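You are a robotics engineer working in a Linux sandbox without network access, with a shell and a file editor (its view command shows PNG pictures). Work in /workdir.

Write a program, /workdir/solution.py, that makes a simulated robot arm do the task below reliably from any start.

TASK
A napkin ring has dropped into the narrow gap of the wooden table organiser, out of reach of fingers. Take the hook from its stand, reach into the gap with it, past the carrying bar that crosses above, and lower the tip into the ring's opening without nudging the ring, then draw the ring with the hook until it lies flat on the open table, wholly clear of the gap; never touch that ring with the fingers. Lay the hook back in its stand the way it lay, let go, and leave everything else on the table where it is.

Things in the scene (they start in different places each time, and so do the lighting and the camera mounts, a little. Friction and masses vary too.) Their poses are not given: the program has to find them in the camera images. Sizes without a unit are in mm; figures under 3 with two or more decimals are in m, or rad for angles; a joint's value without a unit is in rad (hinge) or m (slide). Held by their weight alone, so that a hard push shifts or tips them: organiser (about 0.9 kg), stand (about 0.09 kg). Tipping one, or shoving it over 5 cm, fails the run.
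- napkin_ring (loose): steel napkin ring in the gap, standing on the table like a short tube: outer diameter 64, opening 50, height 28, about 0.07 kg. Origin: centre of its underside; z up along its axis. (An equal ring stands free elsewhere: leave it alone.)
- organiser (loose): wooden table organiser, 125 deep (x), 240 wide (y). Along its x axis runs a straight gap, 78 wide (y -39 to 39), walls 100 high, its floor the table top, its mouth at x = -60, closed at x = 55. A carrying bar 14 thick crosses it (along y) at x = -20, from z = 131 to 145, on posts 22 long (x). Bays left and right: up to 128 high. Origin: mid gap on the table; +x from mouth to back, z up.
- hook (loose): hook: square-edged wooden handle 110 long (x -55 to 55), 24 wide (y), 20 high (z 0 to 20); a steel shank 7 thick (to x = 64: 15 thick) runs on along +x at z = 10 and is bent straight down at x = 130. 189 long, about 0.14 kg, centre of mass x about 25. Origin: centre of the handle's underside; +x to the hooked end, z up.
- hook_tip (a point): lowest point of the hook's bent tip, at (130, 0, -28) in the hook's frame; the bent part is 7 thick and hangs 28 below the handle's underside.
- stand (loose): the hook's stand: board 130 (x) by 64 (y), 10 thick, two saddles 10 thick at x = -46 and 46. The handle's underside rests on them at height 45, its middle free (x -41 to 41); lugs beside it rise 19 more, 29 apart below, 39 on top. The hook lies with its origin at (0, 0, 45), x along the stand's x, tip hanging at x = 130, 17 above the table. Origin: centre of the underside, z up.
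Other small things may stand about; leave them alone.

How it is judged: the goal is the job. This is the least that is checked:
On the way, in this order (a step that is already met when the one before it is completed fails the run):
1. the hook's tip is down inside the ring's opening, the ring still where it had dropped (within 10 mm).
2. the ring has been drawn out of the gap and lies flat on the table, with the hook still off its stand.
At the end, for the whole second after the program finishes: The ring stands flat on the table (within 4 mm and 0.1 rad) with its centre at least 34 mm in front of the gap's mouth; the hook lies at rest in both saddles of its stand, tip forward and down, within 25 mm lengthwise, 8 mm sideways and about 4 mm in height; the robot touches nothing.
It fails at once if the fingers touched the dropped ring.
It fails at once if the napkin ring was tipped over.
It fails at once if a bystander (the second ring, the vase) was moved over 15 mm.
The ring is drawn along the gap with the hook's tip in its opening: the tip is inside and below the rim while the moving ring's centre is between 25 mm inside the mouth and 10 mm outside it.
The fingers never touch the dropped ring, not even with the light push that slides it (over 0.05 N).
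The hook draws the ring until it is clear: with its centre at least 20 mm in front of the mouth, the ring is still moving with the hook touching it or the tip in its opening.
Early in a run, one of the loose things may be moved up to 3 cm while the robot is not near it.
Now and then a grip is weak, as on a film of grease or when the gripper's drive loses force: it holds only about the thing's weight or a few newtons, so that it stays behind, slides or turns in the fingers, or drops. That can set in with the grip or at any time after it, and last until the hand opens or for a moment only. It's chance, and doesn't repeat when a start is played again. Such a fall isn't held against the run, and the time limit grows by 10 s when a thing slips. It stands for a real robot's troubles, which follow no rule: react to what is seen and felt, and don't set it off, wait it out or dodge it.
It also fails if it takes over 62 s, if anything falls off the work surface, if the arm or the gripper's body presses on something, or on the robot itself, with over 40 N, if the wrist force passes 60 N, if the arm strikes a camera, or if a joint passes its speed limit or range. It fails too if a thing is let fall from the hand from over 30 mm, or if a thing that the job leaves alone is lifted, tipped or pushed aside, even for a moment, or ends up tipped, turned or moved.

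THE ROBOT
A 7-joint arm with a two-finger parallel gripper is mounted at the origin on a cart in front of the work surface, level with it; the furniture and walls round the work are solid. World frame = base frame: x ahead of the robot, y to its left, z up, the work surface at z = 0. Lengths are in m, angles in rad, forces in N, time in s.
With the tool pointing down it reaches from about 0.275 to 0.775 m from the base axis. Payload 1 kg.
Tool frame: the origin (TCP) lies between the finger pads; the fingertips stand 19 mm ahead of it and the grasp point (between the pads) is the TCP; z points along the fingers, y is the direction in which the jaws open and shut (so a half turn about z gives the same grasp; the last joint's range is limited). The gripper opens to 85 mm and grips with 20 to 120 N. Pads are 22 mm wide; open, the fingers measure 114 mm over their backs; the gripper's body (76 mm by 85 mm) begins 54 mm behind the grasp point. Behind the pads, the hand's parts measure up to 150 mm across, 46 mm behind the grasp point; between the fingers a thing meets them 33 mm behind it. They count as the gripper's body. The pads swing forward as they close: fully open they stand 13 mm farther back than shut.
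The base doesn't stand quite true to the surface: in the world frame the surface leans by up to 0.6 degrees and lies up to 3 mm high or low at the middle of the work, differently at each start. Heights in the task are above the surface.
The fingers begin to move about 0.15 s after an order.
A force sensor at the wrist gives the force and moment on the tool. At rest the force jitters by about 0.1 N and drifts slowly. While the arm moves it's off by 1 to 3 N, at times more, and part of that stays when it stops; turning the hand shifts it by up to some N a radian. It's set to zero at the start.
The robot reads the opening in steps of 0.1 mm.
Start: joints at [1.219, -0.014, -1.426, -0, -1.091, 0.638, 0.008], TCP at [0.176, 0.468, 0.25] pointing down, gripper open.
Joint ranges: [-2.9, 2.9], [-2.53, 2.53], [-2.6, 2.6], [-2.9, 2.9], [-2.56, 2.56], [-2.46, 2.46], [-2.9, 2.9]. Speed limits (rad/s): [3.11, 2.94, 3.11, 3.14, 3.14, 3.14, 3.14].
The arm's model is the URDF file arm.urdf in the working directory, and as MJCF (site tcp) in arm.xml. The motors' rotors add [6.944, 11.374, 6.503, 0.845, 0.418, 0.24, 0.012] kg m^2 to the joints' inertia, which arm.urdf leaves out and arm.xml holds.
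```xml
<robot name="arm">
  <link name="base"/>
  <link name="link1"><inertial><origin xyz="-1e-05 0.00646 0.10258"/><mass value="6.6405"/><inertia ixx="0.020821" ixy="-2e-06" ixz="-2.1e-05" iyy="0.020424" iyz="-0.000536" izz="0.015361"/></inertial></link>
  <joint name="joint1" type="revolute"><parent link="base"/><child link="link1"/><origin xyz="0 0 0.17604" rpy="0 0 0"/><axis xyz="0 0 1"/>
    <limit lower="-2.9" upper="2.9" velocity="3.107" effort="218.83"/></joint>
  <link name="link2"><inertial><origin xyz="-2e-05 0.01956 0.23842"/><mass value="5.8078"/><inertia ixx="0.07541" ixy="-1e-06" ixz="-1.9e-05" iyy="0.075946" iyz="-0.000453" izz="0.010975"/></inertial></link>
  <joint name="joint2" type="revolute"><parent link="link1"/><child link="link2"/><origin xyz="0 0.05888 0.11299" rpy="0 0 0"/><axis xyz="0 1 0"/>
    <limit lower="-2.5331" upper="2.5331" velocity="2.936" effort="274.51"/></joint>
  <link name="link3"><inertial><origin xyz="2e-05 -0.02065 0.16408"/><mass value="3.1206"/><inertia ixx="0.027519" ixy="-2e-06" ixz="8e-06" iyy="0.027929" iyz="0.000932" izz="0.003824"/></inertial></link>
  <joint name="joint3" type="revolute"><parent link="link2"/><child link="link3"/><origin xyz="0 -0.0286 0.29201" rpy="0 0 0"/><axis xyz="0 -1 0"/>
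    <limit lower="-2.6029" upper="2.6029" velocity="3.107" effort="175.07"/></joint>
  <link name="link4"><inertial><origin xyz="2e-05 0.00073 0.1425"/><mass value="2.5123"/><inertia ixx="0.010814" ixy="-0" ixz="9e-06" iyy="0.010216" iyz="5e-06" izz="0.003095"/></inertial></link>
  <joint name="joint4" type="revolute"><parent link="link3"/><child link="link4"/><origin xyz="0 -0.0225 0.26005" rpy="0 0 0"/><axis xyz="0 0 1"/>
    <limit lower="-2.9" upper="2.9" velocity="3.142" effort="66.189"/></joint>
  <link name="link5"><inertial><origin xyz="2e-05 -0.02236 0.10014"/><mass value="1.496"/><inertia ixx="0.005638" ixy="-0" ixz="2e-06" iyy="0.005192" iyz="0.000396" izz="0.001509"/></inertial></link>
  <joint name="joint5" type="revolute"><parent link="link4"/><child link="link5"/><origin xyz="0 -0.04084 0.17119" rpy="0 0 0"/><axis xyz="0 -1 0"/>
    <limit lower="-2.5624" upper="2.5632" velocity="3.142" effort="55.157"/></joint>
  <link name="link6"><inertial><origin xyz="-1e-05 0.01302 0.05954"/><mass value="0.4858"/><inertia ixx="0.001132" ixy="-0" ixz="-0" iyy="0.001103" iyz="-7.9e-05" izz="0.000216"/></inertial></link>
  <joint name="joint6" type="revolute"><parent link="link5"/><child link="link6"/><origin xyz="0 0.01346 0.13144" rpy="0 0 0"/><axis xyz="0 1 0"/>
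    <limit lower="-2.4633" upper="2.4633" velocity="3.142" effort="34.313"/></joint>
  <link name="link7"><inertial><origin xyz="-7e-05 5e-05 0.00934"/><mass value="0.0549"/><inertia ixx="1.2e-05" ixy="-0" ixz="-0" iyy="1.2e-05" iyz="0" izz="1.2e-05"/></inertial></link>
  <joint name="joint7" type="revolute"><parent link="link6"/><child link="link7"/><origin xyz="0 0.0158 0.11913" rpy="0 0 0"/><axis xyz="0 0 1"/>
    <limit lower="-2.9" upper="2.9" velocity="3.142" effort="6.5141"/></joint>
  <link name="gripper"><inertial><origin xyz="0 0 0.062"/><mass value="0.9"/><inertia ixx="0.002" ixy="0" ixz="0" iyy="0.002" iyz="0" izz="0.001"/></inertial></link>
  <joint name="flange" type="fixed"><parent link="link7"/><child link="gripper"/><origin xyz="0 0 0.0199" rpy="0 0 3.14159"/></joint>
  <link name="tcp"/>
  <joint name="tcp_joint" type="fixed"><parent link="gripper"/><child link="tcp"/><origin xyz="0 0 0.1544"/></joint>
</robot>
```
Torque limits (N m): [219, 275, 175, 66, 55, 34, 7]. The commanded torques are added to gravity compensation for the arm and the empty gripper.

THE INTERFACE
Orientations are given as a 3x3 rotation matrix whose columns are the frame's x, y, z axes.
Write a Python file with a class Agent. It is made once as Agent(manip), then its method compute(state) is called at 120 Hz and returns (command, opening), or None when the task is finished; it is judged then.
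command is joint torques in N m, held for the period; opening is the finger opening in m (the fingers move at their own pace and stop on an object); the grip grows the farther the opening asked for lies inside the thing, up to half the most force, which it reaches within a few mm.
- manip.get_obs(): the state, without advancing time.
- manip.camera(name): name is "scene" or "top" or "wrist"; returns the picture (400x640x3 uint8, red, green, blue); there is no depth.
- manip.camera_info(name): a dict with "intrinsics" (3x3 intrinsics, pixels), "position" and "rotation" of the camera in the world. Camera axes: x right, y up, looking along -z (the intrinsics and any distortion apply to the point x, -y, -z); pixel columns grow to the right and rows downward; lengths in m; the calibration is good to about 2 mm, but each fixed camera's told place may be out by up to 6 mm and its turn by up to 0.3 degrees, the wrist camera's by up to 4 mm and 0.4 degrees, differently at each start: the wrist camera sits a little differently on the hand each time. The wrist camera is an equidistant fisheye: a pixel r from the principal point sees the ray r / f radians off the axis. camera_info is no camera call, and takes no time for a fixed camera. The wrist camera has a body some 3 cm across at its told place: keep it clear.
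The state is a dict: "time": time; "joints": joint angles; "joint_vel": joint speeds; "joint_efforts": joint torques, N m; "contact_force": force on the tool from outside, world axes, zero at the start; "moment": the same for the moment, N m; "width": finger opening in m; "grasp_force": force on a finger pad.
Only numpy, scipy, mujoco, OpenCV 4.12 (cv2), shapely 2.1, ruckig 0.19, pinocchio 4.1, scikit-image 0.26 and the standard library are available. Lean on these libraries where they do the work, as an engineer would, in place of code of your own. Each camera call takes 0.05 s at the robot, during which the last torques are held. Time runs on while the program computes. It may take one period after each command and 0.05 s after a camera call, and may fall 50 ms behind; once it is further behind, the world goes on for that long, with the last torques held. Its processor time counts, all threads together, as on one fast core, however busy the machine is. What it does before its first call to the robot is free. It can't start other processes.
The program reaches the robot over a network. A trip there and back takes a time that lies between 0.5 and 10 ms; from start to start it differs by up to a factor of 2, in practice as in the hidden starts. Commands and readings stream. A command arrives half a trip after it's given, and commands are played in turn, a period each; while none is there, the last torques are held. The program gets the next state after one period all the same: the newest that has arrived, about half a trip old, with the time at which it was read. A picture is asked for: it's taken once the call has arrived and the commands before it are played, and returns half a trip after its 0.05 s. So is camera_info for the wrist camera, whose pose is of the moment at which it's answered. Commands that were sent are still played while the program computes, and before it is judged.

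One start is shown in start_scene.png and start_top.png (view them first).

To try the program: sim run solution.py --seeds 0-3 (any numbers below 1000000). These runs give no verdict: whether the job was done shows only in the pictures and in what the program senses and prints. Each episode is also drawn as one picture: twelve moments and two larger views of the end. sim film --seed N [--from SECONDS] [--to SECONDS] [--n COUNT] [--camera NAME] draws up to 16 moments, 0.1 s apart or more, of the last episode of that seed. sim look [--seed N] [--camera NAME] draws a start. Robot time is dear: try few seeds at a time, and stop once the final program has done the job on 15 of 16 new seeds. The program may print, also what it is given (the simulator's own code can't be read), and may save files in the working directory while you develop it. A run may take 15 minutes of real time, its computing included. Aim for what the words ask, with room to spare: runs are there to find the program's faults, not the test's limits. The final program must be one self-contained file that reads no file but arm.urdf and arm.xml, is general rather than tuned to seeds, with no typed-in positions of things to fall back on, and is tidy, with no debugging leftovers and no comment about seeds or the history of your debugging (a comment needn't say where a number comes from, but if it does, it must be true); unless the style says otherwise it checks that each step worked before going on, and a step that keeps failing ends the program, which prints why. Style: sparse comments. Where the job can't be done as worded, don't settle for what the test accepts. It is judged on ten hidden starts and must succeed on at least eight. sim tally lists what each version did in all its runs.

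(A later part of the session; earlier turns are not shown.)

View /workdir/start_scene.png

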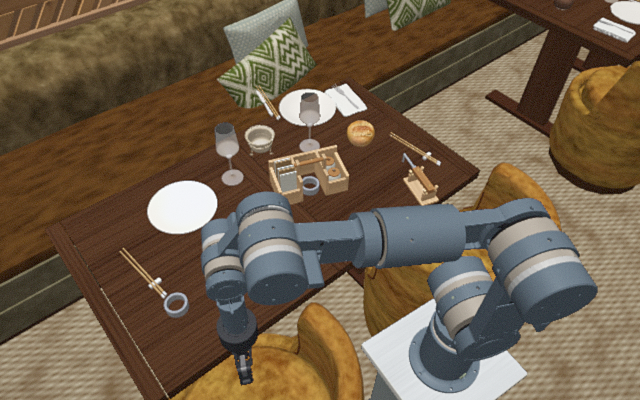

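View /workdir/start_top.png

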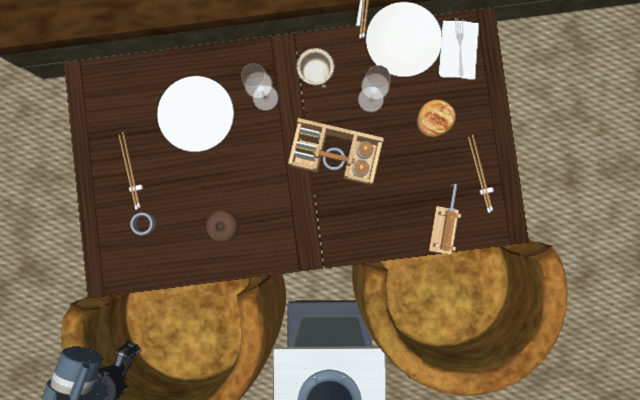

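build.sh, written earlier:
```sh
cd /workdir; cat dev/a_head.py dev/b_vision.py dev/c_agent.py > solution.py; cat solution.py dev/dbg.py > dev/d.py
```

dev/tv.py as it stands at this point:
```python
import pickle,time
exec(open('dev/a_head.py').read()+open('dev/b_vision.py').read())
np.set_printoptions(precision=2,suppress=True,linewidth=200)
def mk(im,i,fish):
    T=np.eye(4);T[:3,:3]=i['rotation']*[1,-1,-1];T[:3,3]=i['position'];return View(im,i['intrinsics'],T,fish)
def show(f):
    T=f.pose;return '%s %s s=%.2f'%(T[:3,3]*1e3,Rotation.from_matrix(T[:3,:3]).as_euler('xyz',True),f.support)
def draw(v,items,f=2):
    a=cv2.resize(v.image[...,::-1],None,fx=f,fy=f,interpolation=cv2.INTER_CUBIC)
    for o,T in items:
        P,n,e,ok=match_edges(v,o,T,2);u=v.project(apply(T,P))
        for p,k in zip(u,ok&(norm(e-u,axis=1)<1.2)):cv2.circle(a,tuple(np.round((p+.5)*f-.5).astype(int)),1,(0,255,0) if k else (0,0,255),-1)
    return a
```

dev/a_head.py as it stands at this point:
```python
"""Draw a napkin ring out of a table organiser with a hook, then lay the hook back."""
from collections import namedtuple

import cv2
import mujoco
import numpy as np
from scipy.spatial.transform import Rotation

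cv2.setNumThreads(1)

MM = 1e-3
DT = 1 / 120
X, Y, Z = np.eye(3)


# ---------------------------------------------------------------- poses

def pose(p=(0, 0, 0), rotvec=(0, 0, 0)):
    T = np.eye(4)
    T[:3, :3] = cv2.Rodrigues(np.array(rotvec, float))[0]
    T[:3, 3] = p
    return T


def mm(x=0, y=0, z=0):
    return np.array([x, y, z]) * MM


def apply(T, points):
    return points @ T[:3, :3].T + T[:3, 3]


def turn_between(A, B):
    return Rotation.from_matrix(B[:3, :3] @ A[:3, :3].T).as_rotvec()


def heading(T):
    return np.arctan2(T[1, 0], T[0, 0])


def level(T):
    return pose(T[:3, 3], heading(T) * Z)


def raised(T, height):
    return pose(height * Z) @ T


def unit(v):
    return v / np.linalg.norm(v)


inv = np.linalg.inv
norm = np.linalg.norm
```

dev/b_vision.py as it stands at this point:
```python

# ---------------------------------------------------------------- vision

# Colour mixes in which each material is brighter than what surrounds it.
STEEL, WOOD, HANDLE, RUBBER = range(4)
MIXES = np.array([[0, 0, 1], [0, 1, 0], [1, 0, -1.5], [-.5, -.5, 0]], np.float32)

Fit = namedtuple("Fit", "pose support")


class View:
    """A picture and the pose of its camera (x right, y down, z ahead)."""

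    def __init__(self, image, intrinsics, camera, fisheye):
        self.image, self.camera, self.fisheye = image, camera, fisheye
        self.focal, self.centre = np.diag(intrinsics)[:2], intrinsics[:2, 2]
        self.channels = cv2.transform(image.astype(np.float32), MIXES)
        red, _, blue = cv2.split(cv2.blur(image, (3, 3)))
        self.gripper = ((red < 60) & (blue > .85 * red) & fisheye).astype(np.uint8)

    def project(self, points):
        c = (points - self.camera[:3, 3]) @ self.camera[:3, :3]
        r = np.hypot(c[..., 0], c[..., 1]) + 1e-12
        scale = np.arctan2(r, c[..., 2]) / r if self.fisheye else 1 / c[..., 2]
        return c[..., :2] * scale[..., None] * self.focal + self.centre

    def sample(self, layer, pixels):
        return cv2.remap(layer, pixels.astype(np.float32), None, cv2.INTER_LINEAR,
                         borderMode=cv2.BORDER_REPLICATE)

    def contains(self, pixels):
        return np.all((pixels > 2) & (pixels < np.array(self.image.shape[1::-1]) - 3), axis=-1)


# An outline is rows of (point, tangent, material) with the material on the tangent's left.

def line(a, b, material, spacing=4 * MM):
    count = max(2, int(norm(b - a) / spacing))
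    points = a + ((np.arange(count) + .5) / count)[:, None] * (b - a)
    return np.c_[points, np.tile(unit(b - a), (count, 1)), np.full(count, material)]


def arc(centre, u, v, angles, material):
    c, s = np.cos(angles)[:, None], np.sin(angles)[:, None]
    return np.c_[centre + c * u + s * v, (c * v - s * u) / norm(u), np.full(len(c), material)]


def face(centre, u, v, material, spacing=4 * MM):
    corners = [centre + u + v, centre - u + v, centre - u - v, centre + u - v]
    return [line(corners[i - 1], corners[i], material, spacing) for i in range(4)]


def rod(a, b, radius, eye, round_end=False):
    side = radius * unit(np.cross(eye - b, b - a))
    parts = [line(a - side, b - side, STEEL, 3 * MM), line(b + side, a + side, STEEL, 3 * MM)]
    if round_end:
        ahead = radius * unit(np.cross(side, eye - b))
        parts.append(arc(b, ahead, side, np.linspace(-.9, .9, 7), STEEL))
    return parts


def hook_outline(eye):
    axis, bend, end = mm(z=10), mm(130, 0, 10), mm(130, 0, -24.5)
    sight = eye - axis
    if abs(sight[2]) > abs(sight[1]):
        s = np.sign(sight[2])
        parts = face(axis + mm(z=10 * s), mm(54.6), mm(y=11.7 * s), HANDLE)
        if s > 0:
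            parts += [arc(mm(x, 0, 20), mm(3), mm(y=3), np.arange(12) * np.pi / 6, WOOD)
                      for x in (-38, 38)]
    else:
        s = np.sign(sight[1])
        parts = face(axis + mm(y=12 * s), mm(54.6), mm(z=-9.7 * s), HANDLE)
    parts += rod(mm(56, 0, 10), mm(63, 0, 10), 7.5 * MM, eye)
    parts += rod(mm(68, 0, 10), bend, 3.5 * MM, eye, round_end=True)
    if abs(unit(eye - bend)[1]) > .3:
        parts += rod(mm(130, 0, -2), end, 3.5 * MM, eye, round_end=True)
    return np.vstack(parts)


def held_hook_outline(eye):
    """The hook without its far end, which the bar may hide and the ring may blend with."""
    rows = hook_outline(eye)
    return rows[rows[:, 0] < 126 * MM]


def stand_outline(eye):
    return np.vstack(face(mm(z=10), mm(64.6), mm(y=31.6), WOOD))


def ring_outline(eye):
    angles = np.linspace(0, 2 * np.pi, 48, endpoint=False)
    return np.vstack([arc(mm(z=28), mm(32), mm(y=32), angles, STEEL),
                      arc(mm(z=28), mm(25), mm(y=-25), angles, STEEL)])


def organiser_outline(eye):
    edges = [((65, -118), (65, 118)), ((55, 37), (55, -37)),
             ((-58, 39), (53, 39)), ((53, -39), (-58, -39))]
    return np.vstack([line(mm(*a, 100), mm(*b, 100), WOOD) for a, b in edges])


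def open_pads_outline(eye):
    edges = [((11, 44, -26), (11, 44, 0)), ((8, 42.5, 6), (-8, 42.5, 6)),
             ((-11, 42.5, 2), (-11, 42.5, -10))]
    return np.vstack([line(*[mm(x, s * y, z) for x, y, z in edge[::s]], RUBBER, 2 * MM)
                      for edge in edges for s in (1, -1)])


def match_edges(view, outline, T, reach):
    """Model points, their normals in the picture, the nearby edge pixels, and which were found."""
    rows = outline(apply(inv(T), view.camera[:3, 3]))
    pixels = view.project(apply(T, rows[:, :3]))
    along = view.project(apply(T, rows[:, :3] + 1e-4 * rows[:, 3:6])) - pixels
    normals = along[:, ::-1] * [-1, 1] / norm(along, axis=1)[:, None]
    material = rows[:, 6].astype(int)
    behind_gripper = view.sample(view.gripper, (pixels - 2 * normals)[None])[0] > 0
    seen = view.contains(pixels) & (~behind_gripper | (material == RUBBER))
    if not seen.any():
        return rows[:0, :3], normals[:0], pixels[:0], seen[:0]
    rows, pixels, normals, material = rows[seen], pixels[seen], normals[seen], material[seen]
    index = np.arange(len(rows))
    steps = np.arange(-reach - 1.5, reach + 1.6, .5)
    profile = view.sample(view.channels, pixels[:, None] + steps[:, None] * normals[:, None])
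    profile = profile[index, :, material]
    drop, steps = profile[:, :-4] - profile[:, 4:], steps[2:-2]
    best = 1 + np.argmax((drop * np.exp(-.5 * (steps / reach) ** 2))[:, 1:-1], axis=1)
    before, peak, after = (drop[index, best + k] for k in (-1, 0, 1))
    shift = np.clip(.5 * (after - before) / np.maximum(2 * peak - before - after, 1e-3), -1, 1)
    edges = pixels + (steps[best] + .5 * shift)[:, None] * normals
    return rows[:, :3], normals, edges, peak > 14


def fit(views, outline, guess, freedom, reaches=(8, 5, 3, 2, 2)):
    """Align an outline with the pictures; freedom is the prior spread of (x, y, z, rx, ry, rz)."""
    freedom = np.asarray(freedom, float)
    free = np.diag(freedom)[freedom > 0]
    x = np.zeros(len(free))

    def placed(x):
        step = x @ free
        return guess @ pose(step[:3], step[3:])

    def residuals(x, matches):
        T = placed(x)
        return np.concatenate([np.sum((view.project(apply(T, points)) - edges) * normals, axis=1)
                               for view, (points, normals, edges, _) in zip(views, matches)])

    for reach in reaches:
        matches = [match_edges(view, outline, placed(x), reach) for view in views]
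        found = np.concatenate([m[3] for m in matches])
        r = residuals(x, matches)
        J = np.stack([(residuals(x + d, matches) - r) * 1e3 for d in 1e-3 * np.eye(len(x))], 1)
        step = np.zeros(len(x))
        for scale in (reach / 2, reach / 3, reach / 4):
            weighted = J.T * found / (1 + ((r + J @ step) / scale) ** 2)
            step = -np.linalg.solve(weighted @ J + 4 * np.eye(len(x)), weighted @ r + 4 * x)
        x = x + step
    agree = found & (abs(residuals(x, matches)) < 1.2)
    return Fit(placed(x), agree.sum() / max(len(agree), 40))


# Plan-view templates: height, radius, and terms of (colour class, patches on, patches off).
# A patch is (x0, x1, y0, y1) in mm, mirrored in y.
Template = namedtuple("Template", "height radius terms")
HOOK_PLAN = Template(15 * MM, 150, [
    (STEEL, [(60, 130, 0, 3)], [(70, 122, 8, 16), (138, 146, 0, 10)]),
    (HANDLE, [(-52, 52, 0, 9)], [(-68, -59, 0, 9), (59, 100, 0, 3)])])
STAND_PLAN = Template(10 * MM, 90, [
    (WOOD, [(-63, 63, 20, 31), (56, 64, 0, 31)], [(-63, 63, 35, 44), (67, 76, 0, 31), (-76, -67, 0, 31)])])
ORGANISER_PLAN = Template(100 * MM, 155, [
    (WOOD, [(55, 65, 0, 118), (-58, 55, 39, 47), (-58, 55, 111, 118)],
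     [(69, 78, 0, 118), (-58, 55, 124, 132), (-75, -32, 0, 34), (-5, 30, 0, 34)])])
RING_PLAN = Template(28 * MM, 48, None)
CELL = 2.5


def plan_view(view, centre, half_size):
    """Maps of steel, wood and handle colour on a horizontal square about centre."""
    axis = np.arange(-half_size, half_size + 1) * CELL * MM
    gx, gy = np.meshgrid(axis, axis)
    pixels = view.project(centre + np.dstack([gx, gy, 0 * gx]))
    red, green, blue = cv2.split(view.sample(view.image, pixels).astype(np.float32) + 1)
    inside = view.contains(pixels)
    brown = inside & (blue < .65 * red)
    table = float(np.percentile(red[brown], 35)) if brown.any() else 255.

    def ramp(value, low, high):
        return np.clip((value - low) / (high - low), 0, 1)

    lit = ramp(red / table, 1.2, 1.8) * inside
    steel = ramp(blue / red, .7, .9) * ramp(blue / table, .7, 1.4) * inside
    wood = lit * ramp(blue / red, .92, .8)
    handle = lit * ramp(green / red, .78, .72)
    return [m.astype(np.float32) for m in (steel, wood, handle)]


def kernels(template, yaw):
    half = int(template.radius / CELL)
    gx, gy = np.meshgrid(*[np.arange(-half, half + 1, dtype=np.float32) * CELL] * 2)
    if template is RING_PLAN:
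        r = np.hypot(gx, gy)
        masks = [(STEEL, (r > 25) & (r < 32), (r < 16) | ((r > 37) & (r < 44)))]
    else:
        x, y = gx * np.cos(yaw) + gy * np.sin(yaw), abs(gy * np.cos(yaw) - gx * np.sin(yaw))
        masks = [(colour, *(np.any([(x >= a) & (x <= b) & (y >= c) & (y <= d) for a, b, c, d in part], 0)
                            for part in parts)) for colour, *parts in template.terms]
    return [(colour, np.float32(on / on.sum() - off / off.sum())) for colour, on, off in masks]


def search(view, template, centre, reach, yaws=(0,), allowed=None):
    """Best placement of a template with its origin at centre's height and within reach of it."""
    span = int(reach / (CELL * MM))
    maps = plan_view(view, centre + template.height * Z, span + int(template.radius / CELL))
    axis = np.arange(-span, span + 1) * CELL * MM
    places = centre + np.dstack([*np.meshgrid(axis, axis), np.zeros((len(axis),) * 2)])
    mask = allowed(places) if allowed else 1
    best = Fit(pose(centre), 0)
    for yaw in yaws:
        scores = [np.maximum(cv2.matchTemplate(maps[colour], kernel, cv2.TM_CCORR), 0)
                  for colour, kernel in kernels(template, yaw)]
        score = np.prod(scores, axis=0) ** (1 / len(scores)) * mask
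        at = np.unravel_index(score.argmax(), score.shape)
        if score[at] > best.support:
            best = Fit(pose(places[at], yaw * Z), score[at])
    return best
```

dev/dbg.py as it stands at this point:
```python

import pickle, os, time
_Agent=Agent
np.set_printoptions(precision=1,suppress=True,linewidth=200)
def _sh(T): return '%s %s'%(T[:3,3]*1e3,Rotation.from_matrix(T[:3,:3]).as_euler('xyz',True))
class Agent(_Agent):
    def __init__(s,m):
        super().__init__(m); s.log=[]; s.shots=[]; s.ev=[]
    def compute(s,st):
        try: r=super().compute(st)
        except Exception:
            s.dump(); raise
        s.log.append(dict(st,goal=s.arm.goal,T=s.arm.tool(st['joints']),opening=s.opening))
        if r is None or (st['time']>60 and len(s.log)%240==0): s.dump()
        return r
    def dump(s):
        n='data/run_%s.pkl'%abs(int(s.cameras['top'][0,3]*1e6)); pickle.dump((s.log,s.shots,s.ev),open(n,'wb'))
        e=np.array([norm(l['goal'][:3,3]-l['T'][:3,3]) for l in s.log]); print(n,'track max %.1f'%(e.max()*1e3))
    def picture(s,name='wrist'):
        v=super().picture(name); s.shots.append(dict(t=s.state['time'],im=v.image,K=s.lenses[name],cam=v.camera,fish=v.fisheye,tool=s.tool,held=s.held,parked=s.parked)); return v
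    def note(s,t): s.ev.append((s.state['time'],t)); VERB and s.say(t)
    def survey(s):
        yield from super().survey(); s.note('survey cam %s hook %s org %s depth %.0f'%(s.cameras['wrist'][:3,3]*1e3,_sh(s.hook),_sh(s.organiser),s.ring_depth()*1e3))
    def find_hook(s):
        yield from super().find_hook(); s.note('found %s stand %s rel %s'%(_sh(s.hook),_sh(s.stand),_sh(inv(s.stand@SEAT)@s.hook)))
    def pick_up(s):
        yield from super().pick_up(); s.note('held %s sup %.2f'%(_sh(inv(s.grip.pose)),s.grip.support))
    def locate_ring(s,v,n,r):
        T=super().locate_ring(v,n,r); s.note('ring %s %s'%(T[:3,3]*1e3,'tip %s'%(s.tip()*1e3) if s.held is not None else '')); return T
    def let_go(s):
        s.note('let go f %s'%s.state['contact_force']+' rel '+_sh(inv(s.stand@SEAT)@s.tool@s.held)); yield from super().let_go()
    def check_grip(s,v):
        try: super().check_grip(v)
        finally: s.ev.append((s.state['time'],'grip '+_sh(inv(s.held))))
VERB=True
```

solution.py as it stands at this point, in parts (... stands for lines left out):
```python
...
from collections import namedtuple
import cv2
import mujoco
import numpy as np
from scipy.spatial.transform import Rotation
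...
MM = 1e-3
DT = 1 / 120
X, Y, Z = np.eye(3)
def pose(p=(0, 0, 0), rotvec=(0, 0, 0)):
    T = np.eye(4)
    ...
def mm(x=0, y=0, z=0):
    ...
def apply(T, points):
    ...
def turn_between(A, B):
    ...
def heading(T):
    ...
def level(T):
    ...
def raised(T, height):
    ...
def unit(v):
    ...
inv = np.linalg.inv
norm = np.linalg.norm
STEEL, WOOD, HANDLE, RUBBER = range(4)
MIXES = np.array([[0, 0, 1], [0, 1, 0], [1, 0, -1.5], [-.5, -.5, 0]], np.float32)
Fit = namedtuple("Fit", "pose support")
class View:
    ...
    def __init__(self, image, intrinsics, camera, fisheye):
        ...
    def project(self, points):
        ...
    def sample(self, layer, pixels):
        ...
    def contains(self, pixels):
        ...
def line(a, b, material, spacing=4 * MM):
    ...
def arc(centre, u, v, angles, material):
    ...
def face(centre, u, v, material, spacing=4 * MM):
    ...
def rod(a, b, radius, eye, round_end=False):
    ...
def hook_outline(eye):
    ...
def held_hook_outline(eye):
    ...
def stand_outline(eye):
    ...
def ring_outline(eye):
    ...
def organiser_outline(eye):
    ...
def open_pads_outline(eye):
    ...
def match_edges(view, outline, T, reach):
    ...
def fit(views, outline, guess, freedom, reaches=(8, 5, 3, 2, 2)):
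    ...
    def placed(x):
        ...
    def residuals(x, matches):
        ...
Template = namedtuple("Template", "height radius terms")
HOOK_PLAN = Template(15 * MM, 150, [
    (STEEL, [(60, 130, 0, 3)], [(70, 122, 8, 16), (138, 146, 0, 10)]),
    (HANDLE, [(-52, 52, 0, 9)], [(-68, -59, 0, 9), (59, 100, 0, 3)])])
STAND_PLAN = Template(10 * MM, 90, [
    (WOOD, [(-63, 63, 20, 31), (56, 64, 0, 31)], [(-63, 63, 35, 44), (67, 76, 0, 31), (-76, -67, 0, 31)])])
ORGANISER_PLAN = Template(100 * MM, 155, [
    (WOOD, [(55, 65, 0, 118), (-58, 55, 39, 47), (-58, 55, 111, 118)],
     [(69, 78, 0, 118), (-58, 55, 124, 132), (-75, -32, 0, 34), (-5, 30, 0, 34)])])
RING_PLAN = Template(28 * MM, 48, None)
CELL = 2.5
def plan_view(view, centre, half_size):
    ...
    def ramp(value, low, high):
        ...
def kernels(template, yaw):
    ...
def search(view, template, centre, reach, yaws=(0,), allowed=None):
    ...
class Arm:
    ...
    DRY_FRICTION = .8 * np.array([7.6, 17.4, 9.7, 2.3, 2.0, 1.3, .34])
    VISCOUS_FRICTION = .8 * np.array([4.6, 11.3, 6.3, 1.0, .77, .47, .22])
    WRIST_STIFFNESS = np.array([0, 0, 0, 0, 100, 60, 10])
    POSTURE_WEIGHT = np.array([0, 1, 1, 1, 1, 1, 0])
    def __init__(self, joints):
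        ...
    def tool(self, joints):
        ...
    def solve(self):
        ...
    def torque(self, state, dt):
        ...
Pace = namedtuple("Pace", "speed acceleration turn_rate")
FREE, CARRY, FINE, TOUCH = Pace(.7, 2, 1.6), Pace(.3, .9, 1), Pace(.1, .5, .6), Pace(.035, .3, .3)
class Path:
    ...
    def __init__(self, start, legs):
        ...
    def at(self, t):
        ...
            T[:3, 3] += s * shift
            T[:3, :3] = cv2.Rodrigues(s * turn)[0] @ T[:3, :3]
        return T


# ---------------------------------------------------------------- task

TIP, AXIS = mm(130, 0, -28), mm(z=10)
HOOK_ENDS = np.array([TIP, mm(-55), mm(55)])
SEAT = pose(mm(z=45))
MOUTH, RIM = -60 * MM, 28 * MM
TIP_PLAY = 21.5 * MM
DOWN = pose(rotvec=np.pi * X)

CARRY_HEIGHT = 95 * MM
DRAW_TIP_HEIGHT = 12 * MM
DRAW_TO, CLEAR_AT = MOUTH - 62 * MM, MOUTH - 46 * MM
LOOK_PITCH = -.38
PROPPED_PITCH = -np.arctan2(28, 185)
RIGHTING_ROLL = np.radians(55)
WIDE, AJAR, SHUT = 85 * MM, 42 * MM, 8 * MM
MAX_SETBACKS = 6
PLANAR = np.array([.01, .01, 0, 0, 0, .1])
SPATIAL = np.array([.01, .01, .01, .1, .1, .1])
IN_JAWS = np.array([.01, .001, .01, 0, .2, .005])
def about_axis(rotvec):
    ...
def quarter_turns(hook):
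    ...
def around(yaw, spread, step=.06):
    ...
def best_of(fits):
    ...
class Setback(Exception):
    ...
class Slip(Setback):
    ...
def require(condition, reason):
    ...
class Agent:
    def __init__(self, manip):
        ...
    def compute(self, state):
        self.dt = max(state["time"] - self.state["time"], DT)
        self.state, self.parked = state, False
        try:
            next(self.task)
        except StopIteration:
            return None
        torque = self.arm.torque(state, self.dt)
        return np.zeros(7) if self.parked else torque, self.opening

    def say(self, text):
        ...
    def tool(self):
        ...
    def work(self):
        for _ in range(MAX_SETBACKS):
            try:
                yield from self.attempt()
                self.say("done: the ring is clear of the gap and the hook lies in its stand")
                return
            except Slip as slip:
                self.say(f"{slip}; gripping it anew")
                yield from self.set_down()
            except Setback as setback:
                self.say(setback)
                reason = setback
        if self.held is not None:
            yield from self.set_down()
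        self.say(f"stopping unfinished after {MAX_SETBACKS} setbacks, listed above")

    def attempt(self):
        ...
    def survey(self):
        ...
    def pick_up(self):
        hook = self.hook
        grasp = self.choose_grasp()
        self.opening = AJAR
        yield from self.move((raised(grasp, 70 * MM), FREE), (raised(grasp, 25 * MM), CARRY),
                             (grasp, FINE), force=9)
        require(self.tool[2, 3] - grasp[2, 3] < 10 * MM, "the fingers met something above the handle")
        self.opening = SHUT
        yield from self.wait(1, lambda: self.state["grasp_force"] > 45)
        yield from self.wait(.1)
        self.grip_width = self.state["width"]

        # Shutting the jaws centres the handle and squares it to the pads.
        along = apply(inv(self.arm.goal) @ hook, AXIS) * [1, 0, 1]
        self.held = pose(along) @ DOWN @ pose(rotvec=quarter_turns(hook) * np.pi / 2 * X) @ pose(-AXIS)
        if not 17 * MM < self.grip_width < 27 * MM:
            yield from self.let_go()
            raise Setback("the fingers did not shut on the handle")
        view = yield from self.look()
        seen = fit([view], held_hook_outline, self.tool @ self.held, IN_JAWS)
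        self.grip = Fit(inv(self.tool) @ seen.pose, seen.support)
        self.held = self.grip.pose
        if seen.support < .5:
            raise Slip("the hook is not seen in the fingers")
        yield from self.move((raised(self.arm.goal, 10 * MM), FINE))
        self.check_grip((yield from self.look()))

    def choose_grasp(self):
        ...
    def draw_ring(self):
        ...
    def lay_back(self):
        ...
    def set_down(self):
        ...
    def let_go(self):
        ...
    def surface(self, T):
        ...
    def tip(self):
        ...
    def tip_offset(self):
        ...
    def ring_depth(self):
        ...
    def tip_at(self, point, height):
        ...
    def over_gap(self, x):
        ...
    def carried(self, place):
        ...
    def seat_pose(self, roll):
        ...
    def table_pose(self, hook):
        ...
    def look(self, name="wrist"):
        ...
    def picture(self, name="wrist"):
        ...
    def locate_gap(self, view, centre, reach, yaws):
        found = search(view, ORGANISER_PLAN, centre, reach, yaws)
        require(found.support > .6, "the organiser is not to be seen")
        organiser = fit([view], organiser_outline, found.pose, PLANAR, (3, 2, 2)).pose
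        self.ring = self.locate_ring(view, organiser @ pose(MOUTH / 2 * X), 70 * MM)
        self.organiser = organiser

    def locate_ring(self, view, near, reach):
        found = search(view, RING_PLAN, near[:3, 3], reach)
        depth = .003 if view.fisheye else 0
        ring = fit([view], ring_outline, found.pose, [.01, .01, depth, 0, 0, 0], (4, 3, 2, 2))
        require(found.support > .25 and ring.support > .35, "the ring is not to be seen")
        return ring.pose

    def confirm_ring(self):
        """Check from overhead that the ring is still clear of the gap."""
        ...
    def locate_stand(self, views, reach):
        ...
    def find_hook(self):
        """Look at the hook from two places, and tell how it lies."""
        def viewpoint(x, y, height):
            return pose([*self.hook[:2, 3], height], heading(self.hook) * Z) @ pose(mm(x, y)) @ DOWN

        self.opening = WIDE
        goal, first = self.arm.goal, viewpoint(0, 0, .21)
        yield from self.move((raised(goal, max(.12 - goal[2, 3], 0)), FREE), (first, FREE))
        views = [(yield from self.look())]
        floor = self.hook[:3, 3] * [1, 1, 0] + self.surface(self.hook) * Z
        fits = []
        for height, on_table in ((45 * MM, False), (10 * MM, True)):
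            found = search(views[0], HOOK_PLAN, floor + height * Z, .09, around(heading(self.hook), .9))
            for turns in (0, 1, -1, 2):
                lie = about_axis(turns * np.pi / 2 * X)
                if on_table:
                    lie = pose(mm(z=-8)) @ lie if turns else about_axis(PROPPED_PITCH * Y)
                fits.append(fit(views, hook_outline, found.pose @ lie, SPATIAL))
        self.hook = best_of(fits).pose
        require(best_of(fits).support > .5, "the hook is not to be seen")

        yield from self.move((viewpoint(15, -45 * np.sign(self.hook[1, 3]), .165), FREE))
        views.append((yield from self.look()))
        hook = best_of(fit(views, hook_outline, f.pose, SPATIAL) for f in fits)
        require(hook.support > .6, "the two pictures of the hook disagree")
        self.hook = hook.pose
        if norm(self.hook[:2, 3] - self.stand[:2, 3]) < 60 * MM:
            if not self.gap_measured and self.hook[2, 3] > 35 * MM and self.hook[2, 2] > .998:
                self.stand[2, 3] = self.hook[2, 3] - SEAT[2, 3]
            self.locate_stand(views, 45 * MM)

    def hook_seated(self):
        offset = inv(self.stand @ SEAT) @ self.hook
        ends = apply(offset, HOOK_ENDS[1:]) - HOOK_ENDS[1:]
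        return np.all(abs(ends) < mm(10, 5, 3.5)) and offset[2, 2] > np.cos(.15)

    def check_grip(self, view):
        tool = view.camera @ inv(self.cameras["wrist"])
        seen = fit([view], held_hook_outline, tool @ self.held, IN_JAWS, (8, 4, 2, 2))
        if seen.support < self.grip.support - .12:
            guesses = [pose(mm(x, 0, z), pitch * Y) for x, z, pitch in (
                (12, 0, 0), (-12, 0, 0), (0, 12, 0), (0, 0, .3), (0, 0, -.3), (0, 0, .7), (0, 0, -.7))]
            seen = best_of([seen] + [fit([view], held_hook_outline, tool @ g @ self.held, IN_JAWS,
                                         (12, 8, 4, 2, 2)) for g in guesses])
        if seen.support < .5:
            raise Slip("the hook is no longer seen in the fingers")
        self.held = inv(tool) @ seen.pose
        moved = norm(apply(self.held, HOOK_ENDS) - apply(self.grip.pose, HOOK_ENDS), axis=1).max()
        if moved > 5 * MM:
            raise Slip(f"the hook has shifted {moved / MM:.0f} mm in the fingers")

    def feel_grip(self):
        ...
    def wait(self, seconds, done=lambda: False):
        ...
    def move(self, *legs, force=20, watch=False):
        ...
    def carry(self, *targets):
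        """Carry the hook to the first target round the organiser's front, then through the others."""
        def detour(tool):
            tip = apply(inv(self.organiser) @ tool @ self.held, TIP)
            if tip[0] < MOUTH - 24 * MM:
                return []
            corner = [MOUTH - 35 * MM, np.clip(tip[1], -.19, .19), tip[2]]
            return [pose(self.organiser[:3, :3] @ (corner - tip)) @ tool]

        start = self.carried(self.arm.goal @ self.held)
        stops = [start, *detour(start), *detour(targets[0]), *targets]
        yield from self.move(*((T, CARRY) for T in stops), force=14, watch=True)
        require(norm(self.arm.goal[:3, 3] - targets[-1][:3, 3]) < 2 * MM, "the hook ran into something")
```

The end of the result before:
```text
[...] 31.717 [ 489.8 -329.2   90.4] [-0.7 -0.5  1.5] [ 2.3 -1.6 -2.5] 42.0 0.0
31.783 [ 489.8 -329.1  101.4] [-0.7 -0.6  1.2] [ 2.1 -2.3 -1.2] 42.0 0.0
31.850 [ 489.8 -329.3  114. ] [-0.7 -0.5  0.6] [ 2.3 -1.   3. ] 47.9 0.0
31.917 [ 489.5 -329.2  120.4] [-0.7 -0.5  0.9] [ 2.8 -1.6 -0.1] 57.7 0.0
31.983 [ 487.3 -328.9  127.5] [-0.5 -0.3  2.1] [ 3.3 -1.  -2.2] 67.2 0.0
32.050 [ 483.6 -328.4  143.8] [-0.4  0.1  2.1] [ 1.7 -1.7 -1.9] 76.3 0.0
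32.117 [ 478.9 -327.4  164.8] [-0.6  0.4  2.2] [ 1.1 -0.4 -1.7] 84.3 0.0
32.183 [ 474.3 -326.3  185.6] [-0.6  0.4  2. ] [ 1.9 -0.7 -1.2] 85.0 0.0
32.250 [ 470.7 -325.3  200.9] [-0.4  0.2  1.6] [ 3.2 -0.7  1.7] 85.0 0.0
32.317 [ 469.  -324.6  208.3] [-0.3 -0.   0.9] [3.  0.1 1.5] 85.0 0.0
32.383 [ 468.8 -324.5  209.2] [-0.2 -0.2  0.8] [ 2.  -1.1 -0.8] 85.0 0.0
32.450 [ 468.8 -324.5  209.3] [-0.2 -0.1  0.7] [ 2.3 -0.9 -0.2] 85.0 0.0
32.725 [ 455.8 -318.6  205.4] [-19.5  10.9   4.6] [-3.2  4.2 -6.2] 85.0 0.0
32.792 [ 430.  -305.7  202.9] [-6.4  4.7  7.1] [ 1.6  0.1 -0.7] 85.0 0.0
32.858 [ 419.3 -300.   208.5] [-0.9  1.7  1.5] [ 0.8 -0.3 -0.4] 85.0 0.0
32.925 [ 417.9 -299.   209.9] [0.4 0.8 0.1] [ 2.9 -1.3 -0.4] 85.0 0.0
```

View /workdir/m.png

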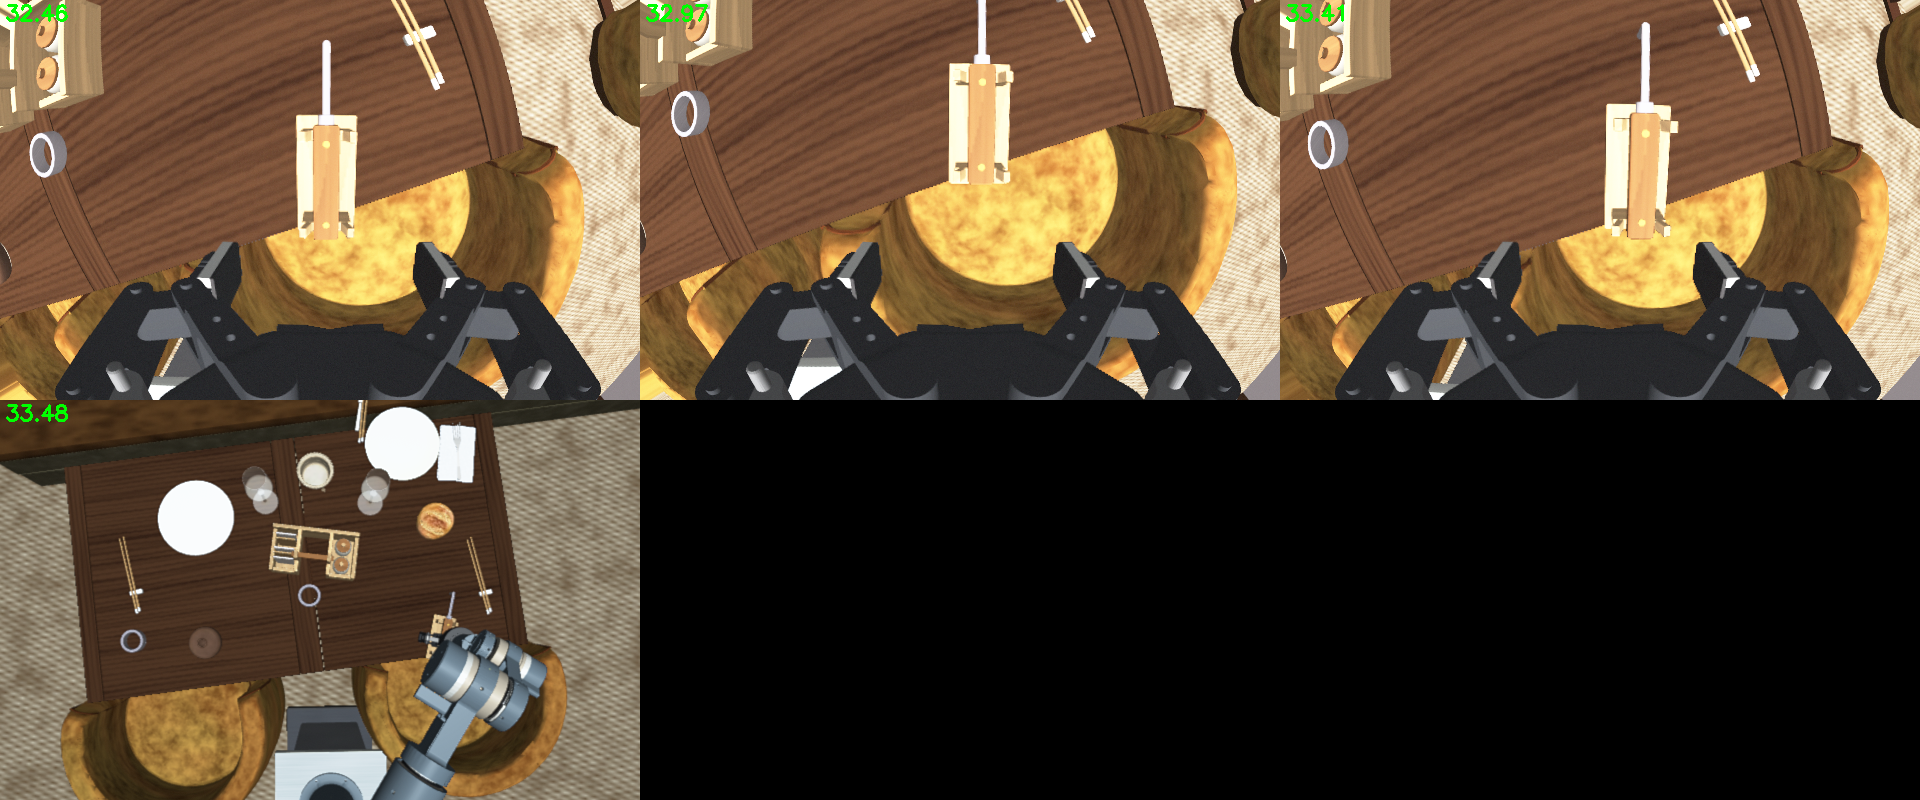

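```bash
cd /workdir; cat > dev/rep.py <<'E'
def rep(f,*pairs):
    s=open(f).read()
    for a,b in zip(pairs[::2],pairs[1::2]):
        assert s.count(a)==1,(s.count(a),a)
        s=s.replace(a,b)
    open(f,'w').write(s)
E
cat > dev/e1.py <<'E'
from rep import rep
rep('dev/a_head.py',"import Rotation\n","import Rotation\nfrom shapely import LineString, box\n")
rep('dev/b_vision.py',
"    red, green, blue = cv2.split(view","    red, _, blue = cv2.split(view",
'''    lit = ramp(red / table, 1.2, 1.8) * inside
''','''    wood = ramp(red / table, 1.15, 1.6) * inside
''',
'''    wood = lit * ramp(blue / red, .92, .8)
    handle = lit * ramp(green / red, .78, .72)
''','''    handle = wood * ramp(blue / red, .74, .62)
''',
"[(-68, -59, 0, 9), (59, 100, 0, 3)]","[(59, 125, 0, 3)]")
rep('dev/c_agent.py',
'''        self.dt = max(state["time"] - self.state["time"], DT)
''','''        self.dt = DT if self.parked else max(state["time"] - self.state["time"], DT)
''',
"TIP, AXIS = mm(130, 0, -28), mm(z=10)","TIP, AXIS, RIVET = mm(130, 0, -28), mm(z=10), mm(38, 0, 20)",
"TIP_PLAY = 21.5 * MM\n","TIP_PLAY = 21.5 * MM\nORGANISER_ZONE = box(MOUTH, -.12, .065, .12).buffer(20 * MM)\n",
'''                reason = setback
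''','',
"        self.held = self.grip.pose\n","",
'''        self.held = inv(tool) @ seen.pose
        moved = norm(apply(self.held, HOOK_ENDS) - apply(self.grip.pose, HOOK_ENDS), axis=1).max()
        if moved > 5 * MM:
''','''        before, now = tool @ self.grip.pose, seen.pose
        moved = norm(apply(now, HOOK_ENDS) - apply(before, HOOK_ENDS), axis=1).max()
        rivet_pixels = norm(view.project(apply(now, RIVET)) - view.project(apply(before, RIVET)))
        if moved > 11 * MM or (rivet_pixels > 2.5 and quarter_turns(DOWN @ self.held) == 0):
            self.held = inv(tool) @ now
''',
'''        def detour(tool):
            tip = apply(inv(self.organiser) @ tool @ self.held, TIP)
            if tip[0] < MOUTH - 24 * MM:
                return []
            corner = [MOUTH - 35 * MM, np.clip(tip[1], -.19, .19), tip[2]]
            return [pose(self.organiser[:3, :3] @ (corner - tip)) @ tool]

        start = self.carried(self.arm.goal @ self.held)
        stops = [start, *detour(start), *detour(targets[0]), *targets]
        yield from self.move(*((T, CARRY) for T in stops), force=14, watch=True)
''','''        start = self.carried(self.arm.goal @ self.held)
        ends = [(T, apply(inv(self.organiser) @ T @ self.held, TIP)) for T in (start, targets[0])]
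        corners = []
        if LineString([tip[:2] for _, tip in ends]).intersects(ORGANISER_ZONE):
            corners = [pose(self.organiser[:3, :3] @ ([MOUTH - 35 * MM, np.clip(y, -.19, .19), z] - tip)) @ T
                       for T, tip in ends for x, y, z in [tip] if x > MOUTH - 24 * MM]
        yield from self.move(*((T, CARRY) for T in (start, *corners, *targets)), force=14, watch=True)
''',
'''        self.ring = self.locate_ring(view, organiser @ pose(MOUTH / 2 * X), 70 * MM)
''','''        self.ring = self.locate_ring(view, organiser @ pose(MOUTH * X), .11,
                                     lambda places: abs(apply(inv(organiser), places)[..., 1]) < 50 * MM)
''',
'''near, reach):
        found = search(view, RING_PLAN, near[:3, 3], reach)
        depth = .003 if view.fisheye else 0
''','''near, reach, allowed=None):
        found = search(view, RING_PLAN, near[:3, 3], reach, allowed=allowed)
        depth, least = (.003, .35) if view.fisheye else (0, .7)
''',
"ring.support > .35","ring.support > least",
'''        self.hook = best_of(fits).pose
        require(best_of(fits).support > .5, "the hook is not to be seen")
''','''        require(best_of(fits).support > .5, "the hook is not to be seen")
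        self.hook = best_of(fits).pose
''',
"mm(10, 5, 3.5)","mm(10, 5, 4)")
rep('dev/dbg.py',"locate_ring(s,v,n,r)","locate_ring(s,v,*a)","locate_ring(v,n,r)","locate_ring(v,*a)")
E
PYTHONPATH=dev python dev/e1.py; sh dev/build.sh; cat > dev/t5.py <<'E'
import sys;sys.path.insert(0,'.')
from solution import *
np.set_printoptions(precision=2,suppress=True,linewidth=200)
q0=np.array([1.219,-0.014,-1.426,0,-1.091,0.638,0.008])
for p,yaw in [((.48,-.32,.1),-.22),((.56,-.29,.1),.2),((.52,.36,.1),.2),((.52,.3,.1),-.2)]:
  for r in (1,-1):
    a=Arm(q0);T=pose(p,yaw*Z);R=T@pose(rotvec=r*RIGHTING_ROLL*X)@DOWN
    for legs in ([(T@DOWN,FREE)],[(R,CARRY),(raised(R,-.04),FINE)],[(raised(T,.11)@DOWN,FREE)],[(pose((.6,0,.05))@DOWN,CARRY)]):
        P=Path(a.goal,legs);vm=np.zeros(7);em=0
        for t in np.arange(0,P.duration+.05,DT):
            a.goal=P.at(t);q=a.solve();vm=np.maximum(vm,abs(q-a.q)/DT);a.q=q;em=max(em,norm(a.tool(q)[:3,3]-a.goal[:3,3]))
        print(p,r,'%.2f'%P.duration,q,'v',vm.max().round(2),'%.4f'%em, a.data.xpos[4:7,2])
E
python dev/t5.py; OMP_NUM_THREADS=1 python dev/t1.py | head -12 | cut -c1-200
```

```text
(0.48, -0.32, 0.1) 1 2.30 [-0.58  0.29 -1.43 -0.   -0.89  0.53 -0.36] v 2.06 0.0000 [0.53 0.51 0.39]
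(0.48, -0.32, 0.1) 1 2.32 [-1.    0.92 -0.95  0.68 -0.88  1.08 -0.75] v 0.71 0.0000 [0.39 0.31 0.22]
(0.48, -0.32, 0.1) 1 1.12 [-0.58  0.22 -1.27 -0.   -0.97  0.68 -0.36] v 1.26 0.0000 [0.59 0.61 0.5 ]
(0.48, -0.32, 0.1) 1 2.36 [ 0.01  0.41 -1.39 -0.   -0.84  0.5   0.01] v 0.48 0.0000 [0.5  0.46 0.34]
(0.48, -0.32, 0.1) -1 2.30 [-0.58  0.29 -1.43 -0.   -0.89  0.53 -0.36] v 2.06 0.0000 [0.53 0.51 0.39]
(0.48, -0.32, 0.1) -1 2.32 [-0.    0.47 -1.67 -0.95 -0.92  0.48  0.59] v 1.05 0.0000 [0.41 0.34 0.24]
(0.48, -0.32, 0.1) -1 1.12 [-0.58  0.22 -1.27 -0.   -0.97  0.67 -0.36] v 1.79 0.0000 [0.59 0.61 0.5 ]
(0.48, -0.32, 0.1) -1 2.36 [ 0.01  0.41 -1.39 -0.   -0.84  0.5   0.01] v 0.48 0.0000 [0.5  0.46 0.34]
(0.56, -0.29, 0.1) 1 2.31 [-0.47  0.45 -1.24 -0.   -0.84  0.62 -0.67] v 1.84 0.0000 [0.52 0.5  0.39]
(0.56, -0.29, 0.1) 1 2.32 [-0.76  1.27 -0.44  0.61 -0.61  1.58 -0.8 ] v 1.04 0.0000 [0.34 0.29 0.22]
(0.56, -0.29, 0.1) 1 1.12 [-0.47  0.37 -1.12 -0.   -0.86  0.8  -0.67] v 1.51 0.0000 [0.58 0.6  0.5 ]
(0.56, -0.29, 0.1) 1 2.09 [ 0.01  0.41 -1.4  -0.   -0.82  0.51  0.01] v 0.62 0.0000 [0.5  0.46 0.34]
(0.56, -0.29, 0.1) -1 2.31 [-0.47  0.45 -1.24 -0.   -0.84  0.62 -0.67] v 1.84 0.0000 [0.52 0.5  0.39]
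(0.56, -0.29, 0.1) -1 2.32 [ 0.06  0.38 -1.82 -1.12 -0.84  0.28  0.48] v 1.29 0.0000 [0.41 0.34 0.24]
(0.56, -0.29, 0.1) -1 1.12 [-0.47  0.39 -1.09 -0.   -0.9   0.76 -0.67] v 2.33 0.0000 [0.58 0.6  0.5 ]
(0.56, -0.29, 0.1) -1 2.09 [ 0.01  0.41 -1.39 -0.   -0.84  0.5   0.01] v 0.62 0.0000 [0.5  0.46 0.34]
(0.52, 0.36, 0.1) 1 1.18 [ 0.61  0.45 -1.23 -0.   -0.84  0.62  0.41] v 1.0 0.0000 [0.52 0.5  0.39]
(0.52, 0.36, 0.1) 1 2.32 [ 0.07  0.56 -1.51  0.97 -0.88  0.51 -0.49] v 1.07 0.0000 [0.41 0.3  0.22]
(0.52, 0.36, 0.1) 1 1.12 [ 0.61  0.39 -1.08 -0.   -0.9   0.76  0.41] v 1.73 0.0000 [0.58 0.6  0.5 ]
(0.52, 0.36, 0.1) 1 2.51 [ 0.01  0.41 -1.39 -0.   -0.84  0.5   0.01] v 0.47 0.0000 [0.5  0.46 0.34]
(0.52, 0.36, 0.1) -1 1.18 [ 0.61  0.45 -1.23 -0.   -0.84  0.62  0.41] v 1.0 0.0000 [0.52 0.5  0.39]
(0.52, 0.36, 0.1) -1 2.32 [ 0.98  1.11 -0.71 -0.7  -0.75  1.25  0.71] v 0.72 0.0000 [0.35 0.34 0.24]
(0.52, 0.36, 0.1) -1 1.12 [ 0.61  0.39 -1.1  -0.   -0.88  0.78  0.41] v 1.28 0.0000 [0.58 0.6  0.5 ]
(0.52, 0.36, 0.1) -1 2.51 [ 0.01  0.41 -1.39 -0.   -0.83  0.51  0.01] v 0.47 0.0000 [0.5  0.46 0.34]
(0.52, 0.3, 0.1) 1 1.65 [ 0.53  0.36 -1.34 -0.   -0.87  0.56  0.73] v 0.82 0.0000 [0.53 0.5  0.39]
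(0.52, 0.3, 0.1) 1 2.32 [-0.06  0.27 -1.92  1.11 -0.87  0.27 -0.47] v 1.33 0.0000 [0.42 0.29 0.22]
(0.52, 0.3, 0.1) 1 1.12 [ 0.53  0.29 -1.2  -0.   -0.94  0.71  0.73] v 2.42 0.0000 [0.59 0.6  0.5 ]
(0.52, 0.3, 0.1) 1 2.18 [ 0.01  0.41 -1.39 -0.   -0.84  0.5   0.01] v 0.63 0.0000 [0.5  0.46 0.34]
(0.52, 0.3, 0.1) -1 1.65 [ 0.53  0.36 -1.34 -0.   -0.87  0.56  0.73] v 0.82 0.0000 [0.53 0.5  0.39]
(0.52, 0.3, 0.1) -1 2.32 [ 0.82  1.19 -0.58 -0.55 -0.71  1.47  0.89] v 0.98 0.0000 [0.35 0.33 0.24]
(0.52, 0.3, 0.1) -1 1.12 [ 0.53  0.28 -1.21 -0.   -0.91  0.74  0.73] v 1.53 0.0000 [0.59 0.6  0.5 ]
(0.52, 0.3, 0.1) -1 2.18 [ 0.01  0.41 -1.39 -0.   -0.83  0.51  0.01] v 0.63 0.0000 [0.5  0.46 0.34]
1 0.07 0.42 org 0.88 [713.49 -27.91   0.  ] [  0.     0.   -16.92] s=0.98 ring 0.83 0.90 [-9.9  -1.28  0.  ] hook 1.00 [502.78 347.94  45.  ] [0.   0.   6.76] s=0.99
2 0.09 0.39 org 0.89 [734.23  81.28   0.  ] [ 0.    0.   16.61] s=0.99 ring 0.82 0.90 [-11.17  -1.92   0.  ] hook 1.00 [520.44 310.74  45.  ] [ 0.    0.   -0.77] s=0.98
3 0.10 0.48 org 0.84 [717.17  -5.74   0.  ] [  0.     0.   -12.31] s=1.00 ring 0.82 0.89 [-5.37 -1.11  0.  ] hook 1.00 [493.61 334.1   45.  ] [  0.     0.   -10.55] s=0.99
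4 0.10 0.59 org 0.88 [711.48 -21.17   0.  ] [0.   0.   3.82] s=0.97 ring 0.82 0.92 [-5.6   1.34  0.  ] hook 1.00 [525.27 296.13  45.  ] [ 0.    0.   -8.41] s=0.98
5 0.13 0.64 org 0.88 [709.11  27.53   0.  ] [  0.     0.   -12.79] s=0.97 ring 0.82 0.90 [-2.57 -1.84  0.  ] hook 1.00 [497.37 342.27  45.  ] [ 0.    0.   -7.16] s=0.99
6 0.10 0.63 org 0.84 [720.62  54.36   0.  ] [ 0.    0.   -6.34] s=0.98 ring 0.83 0.90 [-9.2   1.34  0.  ] hook 1.00 [ 487.22 -304.67   45.  ] [  0.     0.   -12.33] s=0.99
7 0.10 0.52 org 0.86 [725.3    0.12   0.  ] [ 0.    0.   -5.42] s=1.00 ring 0.80 0.90 [-14.45   2.46   0.  ] hook 1.00 [ 541.17 -282.42   45.  ] [ 0.    0.   -6.44] s=0.99
8 0.10 0.48 org 0.86 [734.96  85.15   0.  ] [ 0.    0.   -8.56] s=0.96 ring 0.82 0.91 [-4.63  3.45  0.  ] hook 1.00 [531.08 354.06  45.  ] [ 0.    0.   11.23] s=0.99
9 0.11 0.46 org 0.85 [704.2   81.28   0.  ] [ 0.    0.   11.56] s=1.00 ring 0.83 0.90 [-8.4  2.1  0. ] hook 1.00 [ 534.4  -301.29   45.  ] [ 0.    0.   -2.21] s=0.99
10 0.09 0.47 org 0.84 [730.06 -26.76   0.  ] [0.   0.   9.05] s=0.96 ring 0.83 0.90 [-5.79 -2.    0.  ] hook 1.00 [ 522.69 -286.7    45.  ] [ 0.    0.   11.27] s=0.99
11 0.10 0.48 org 0.86 [734.09   3.39   0.  ] [  0.     0.   -10.55] s=0.99 ring 0.83 0.89 [-4.21 -0.98  0.  ] hook 1.00 [499.53 374.01  45.  ] [ 0.   0.  12.1] s=0.98
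12 0.10 0.49 org 0.88 [686.76   9.31   0.  ] [  0.    0.  -16.6] s=0.95 ring 0.83 0.91 [-11.44   1.84   0.  ] hook 1.00 [ 463.29 -280.11   45.  ] [  0.    0.  -11.1] s=1.00
```

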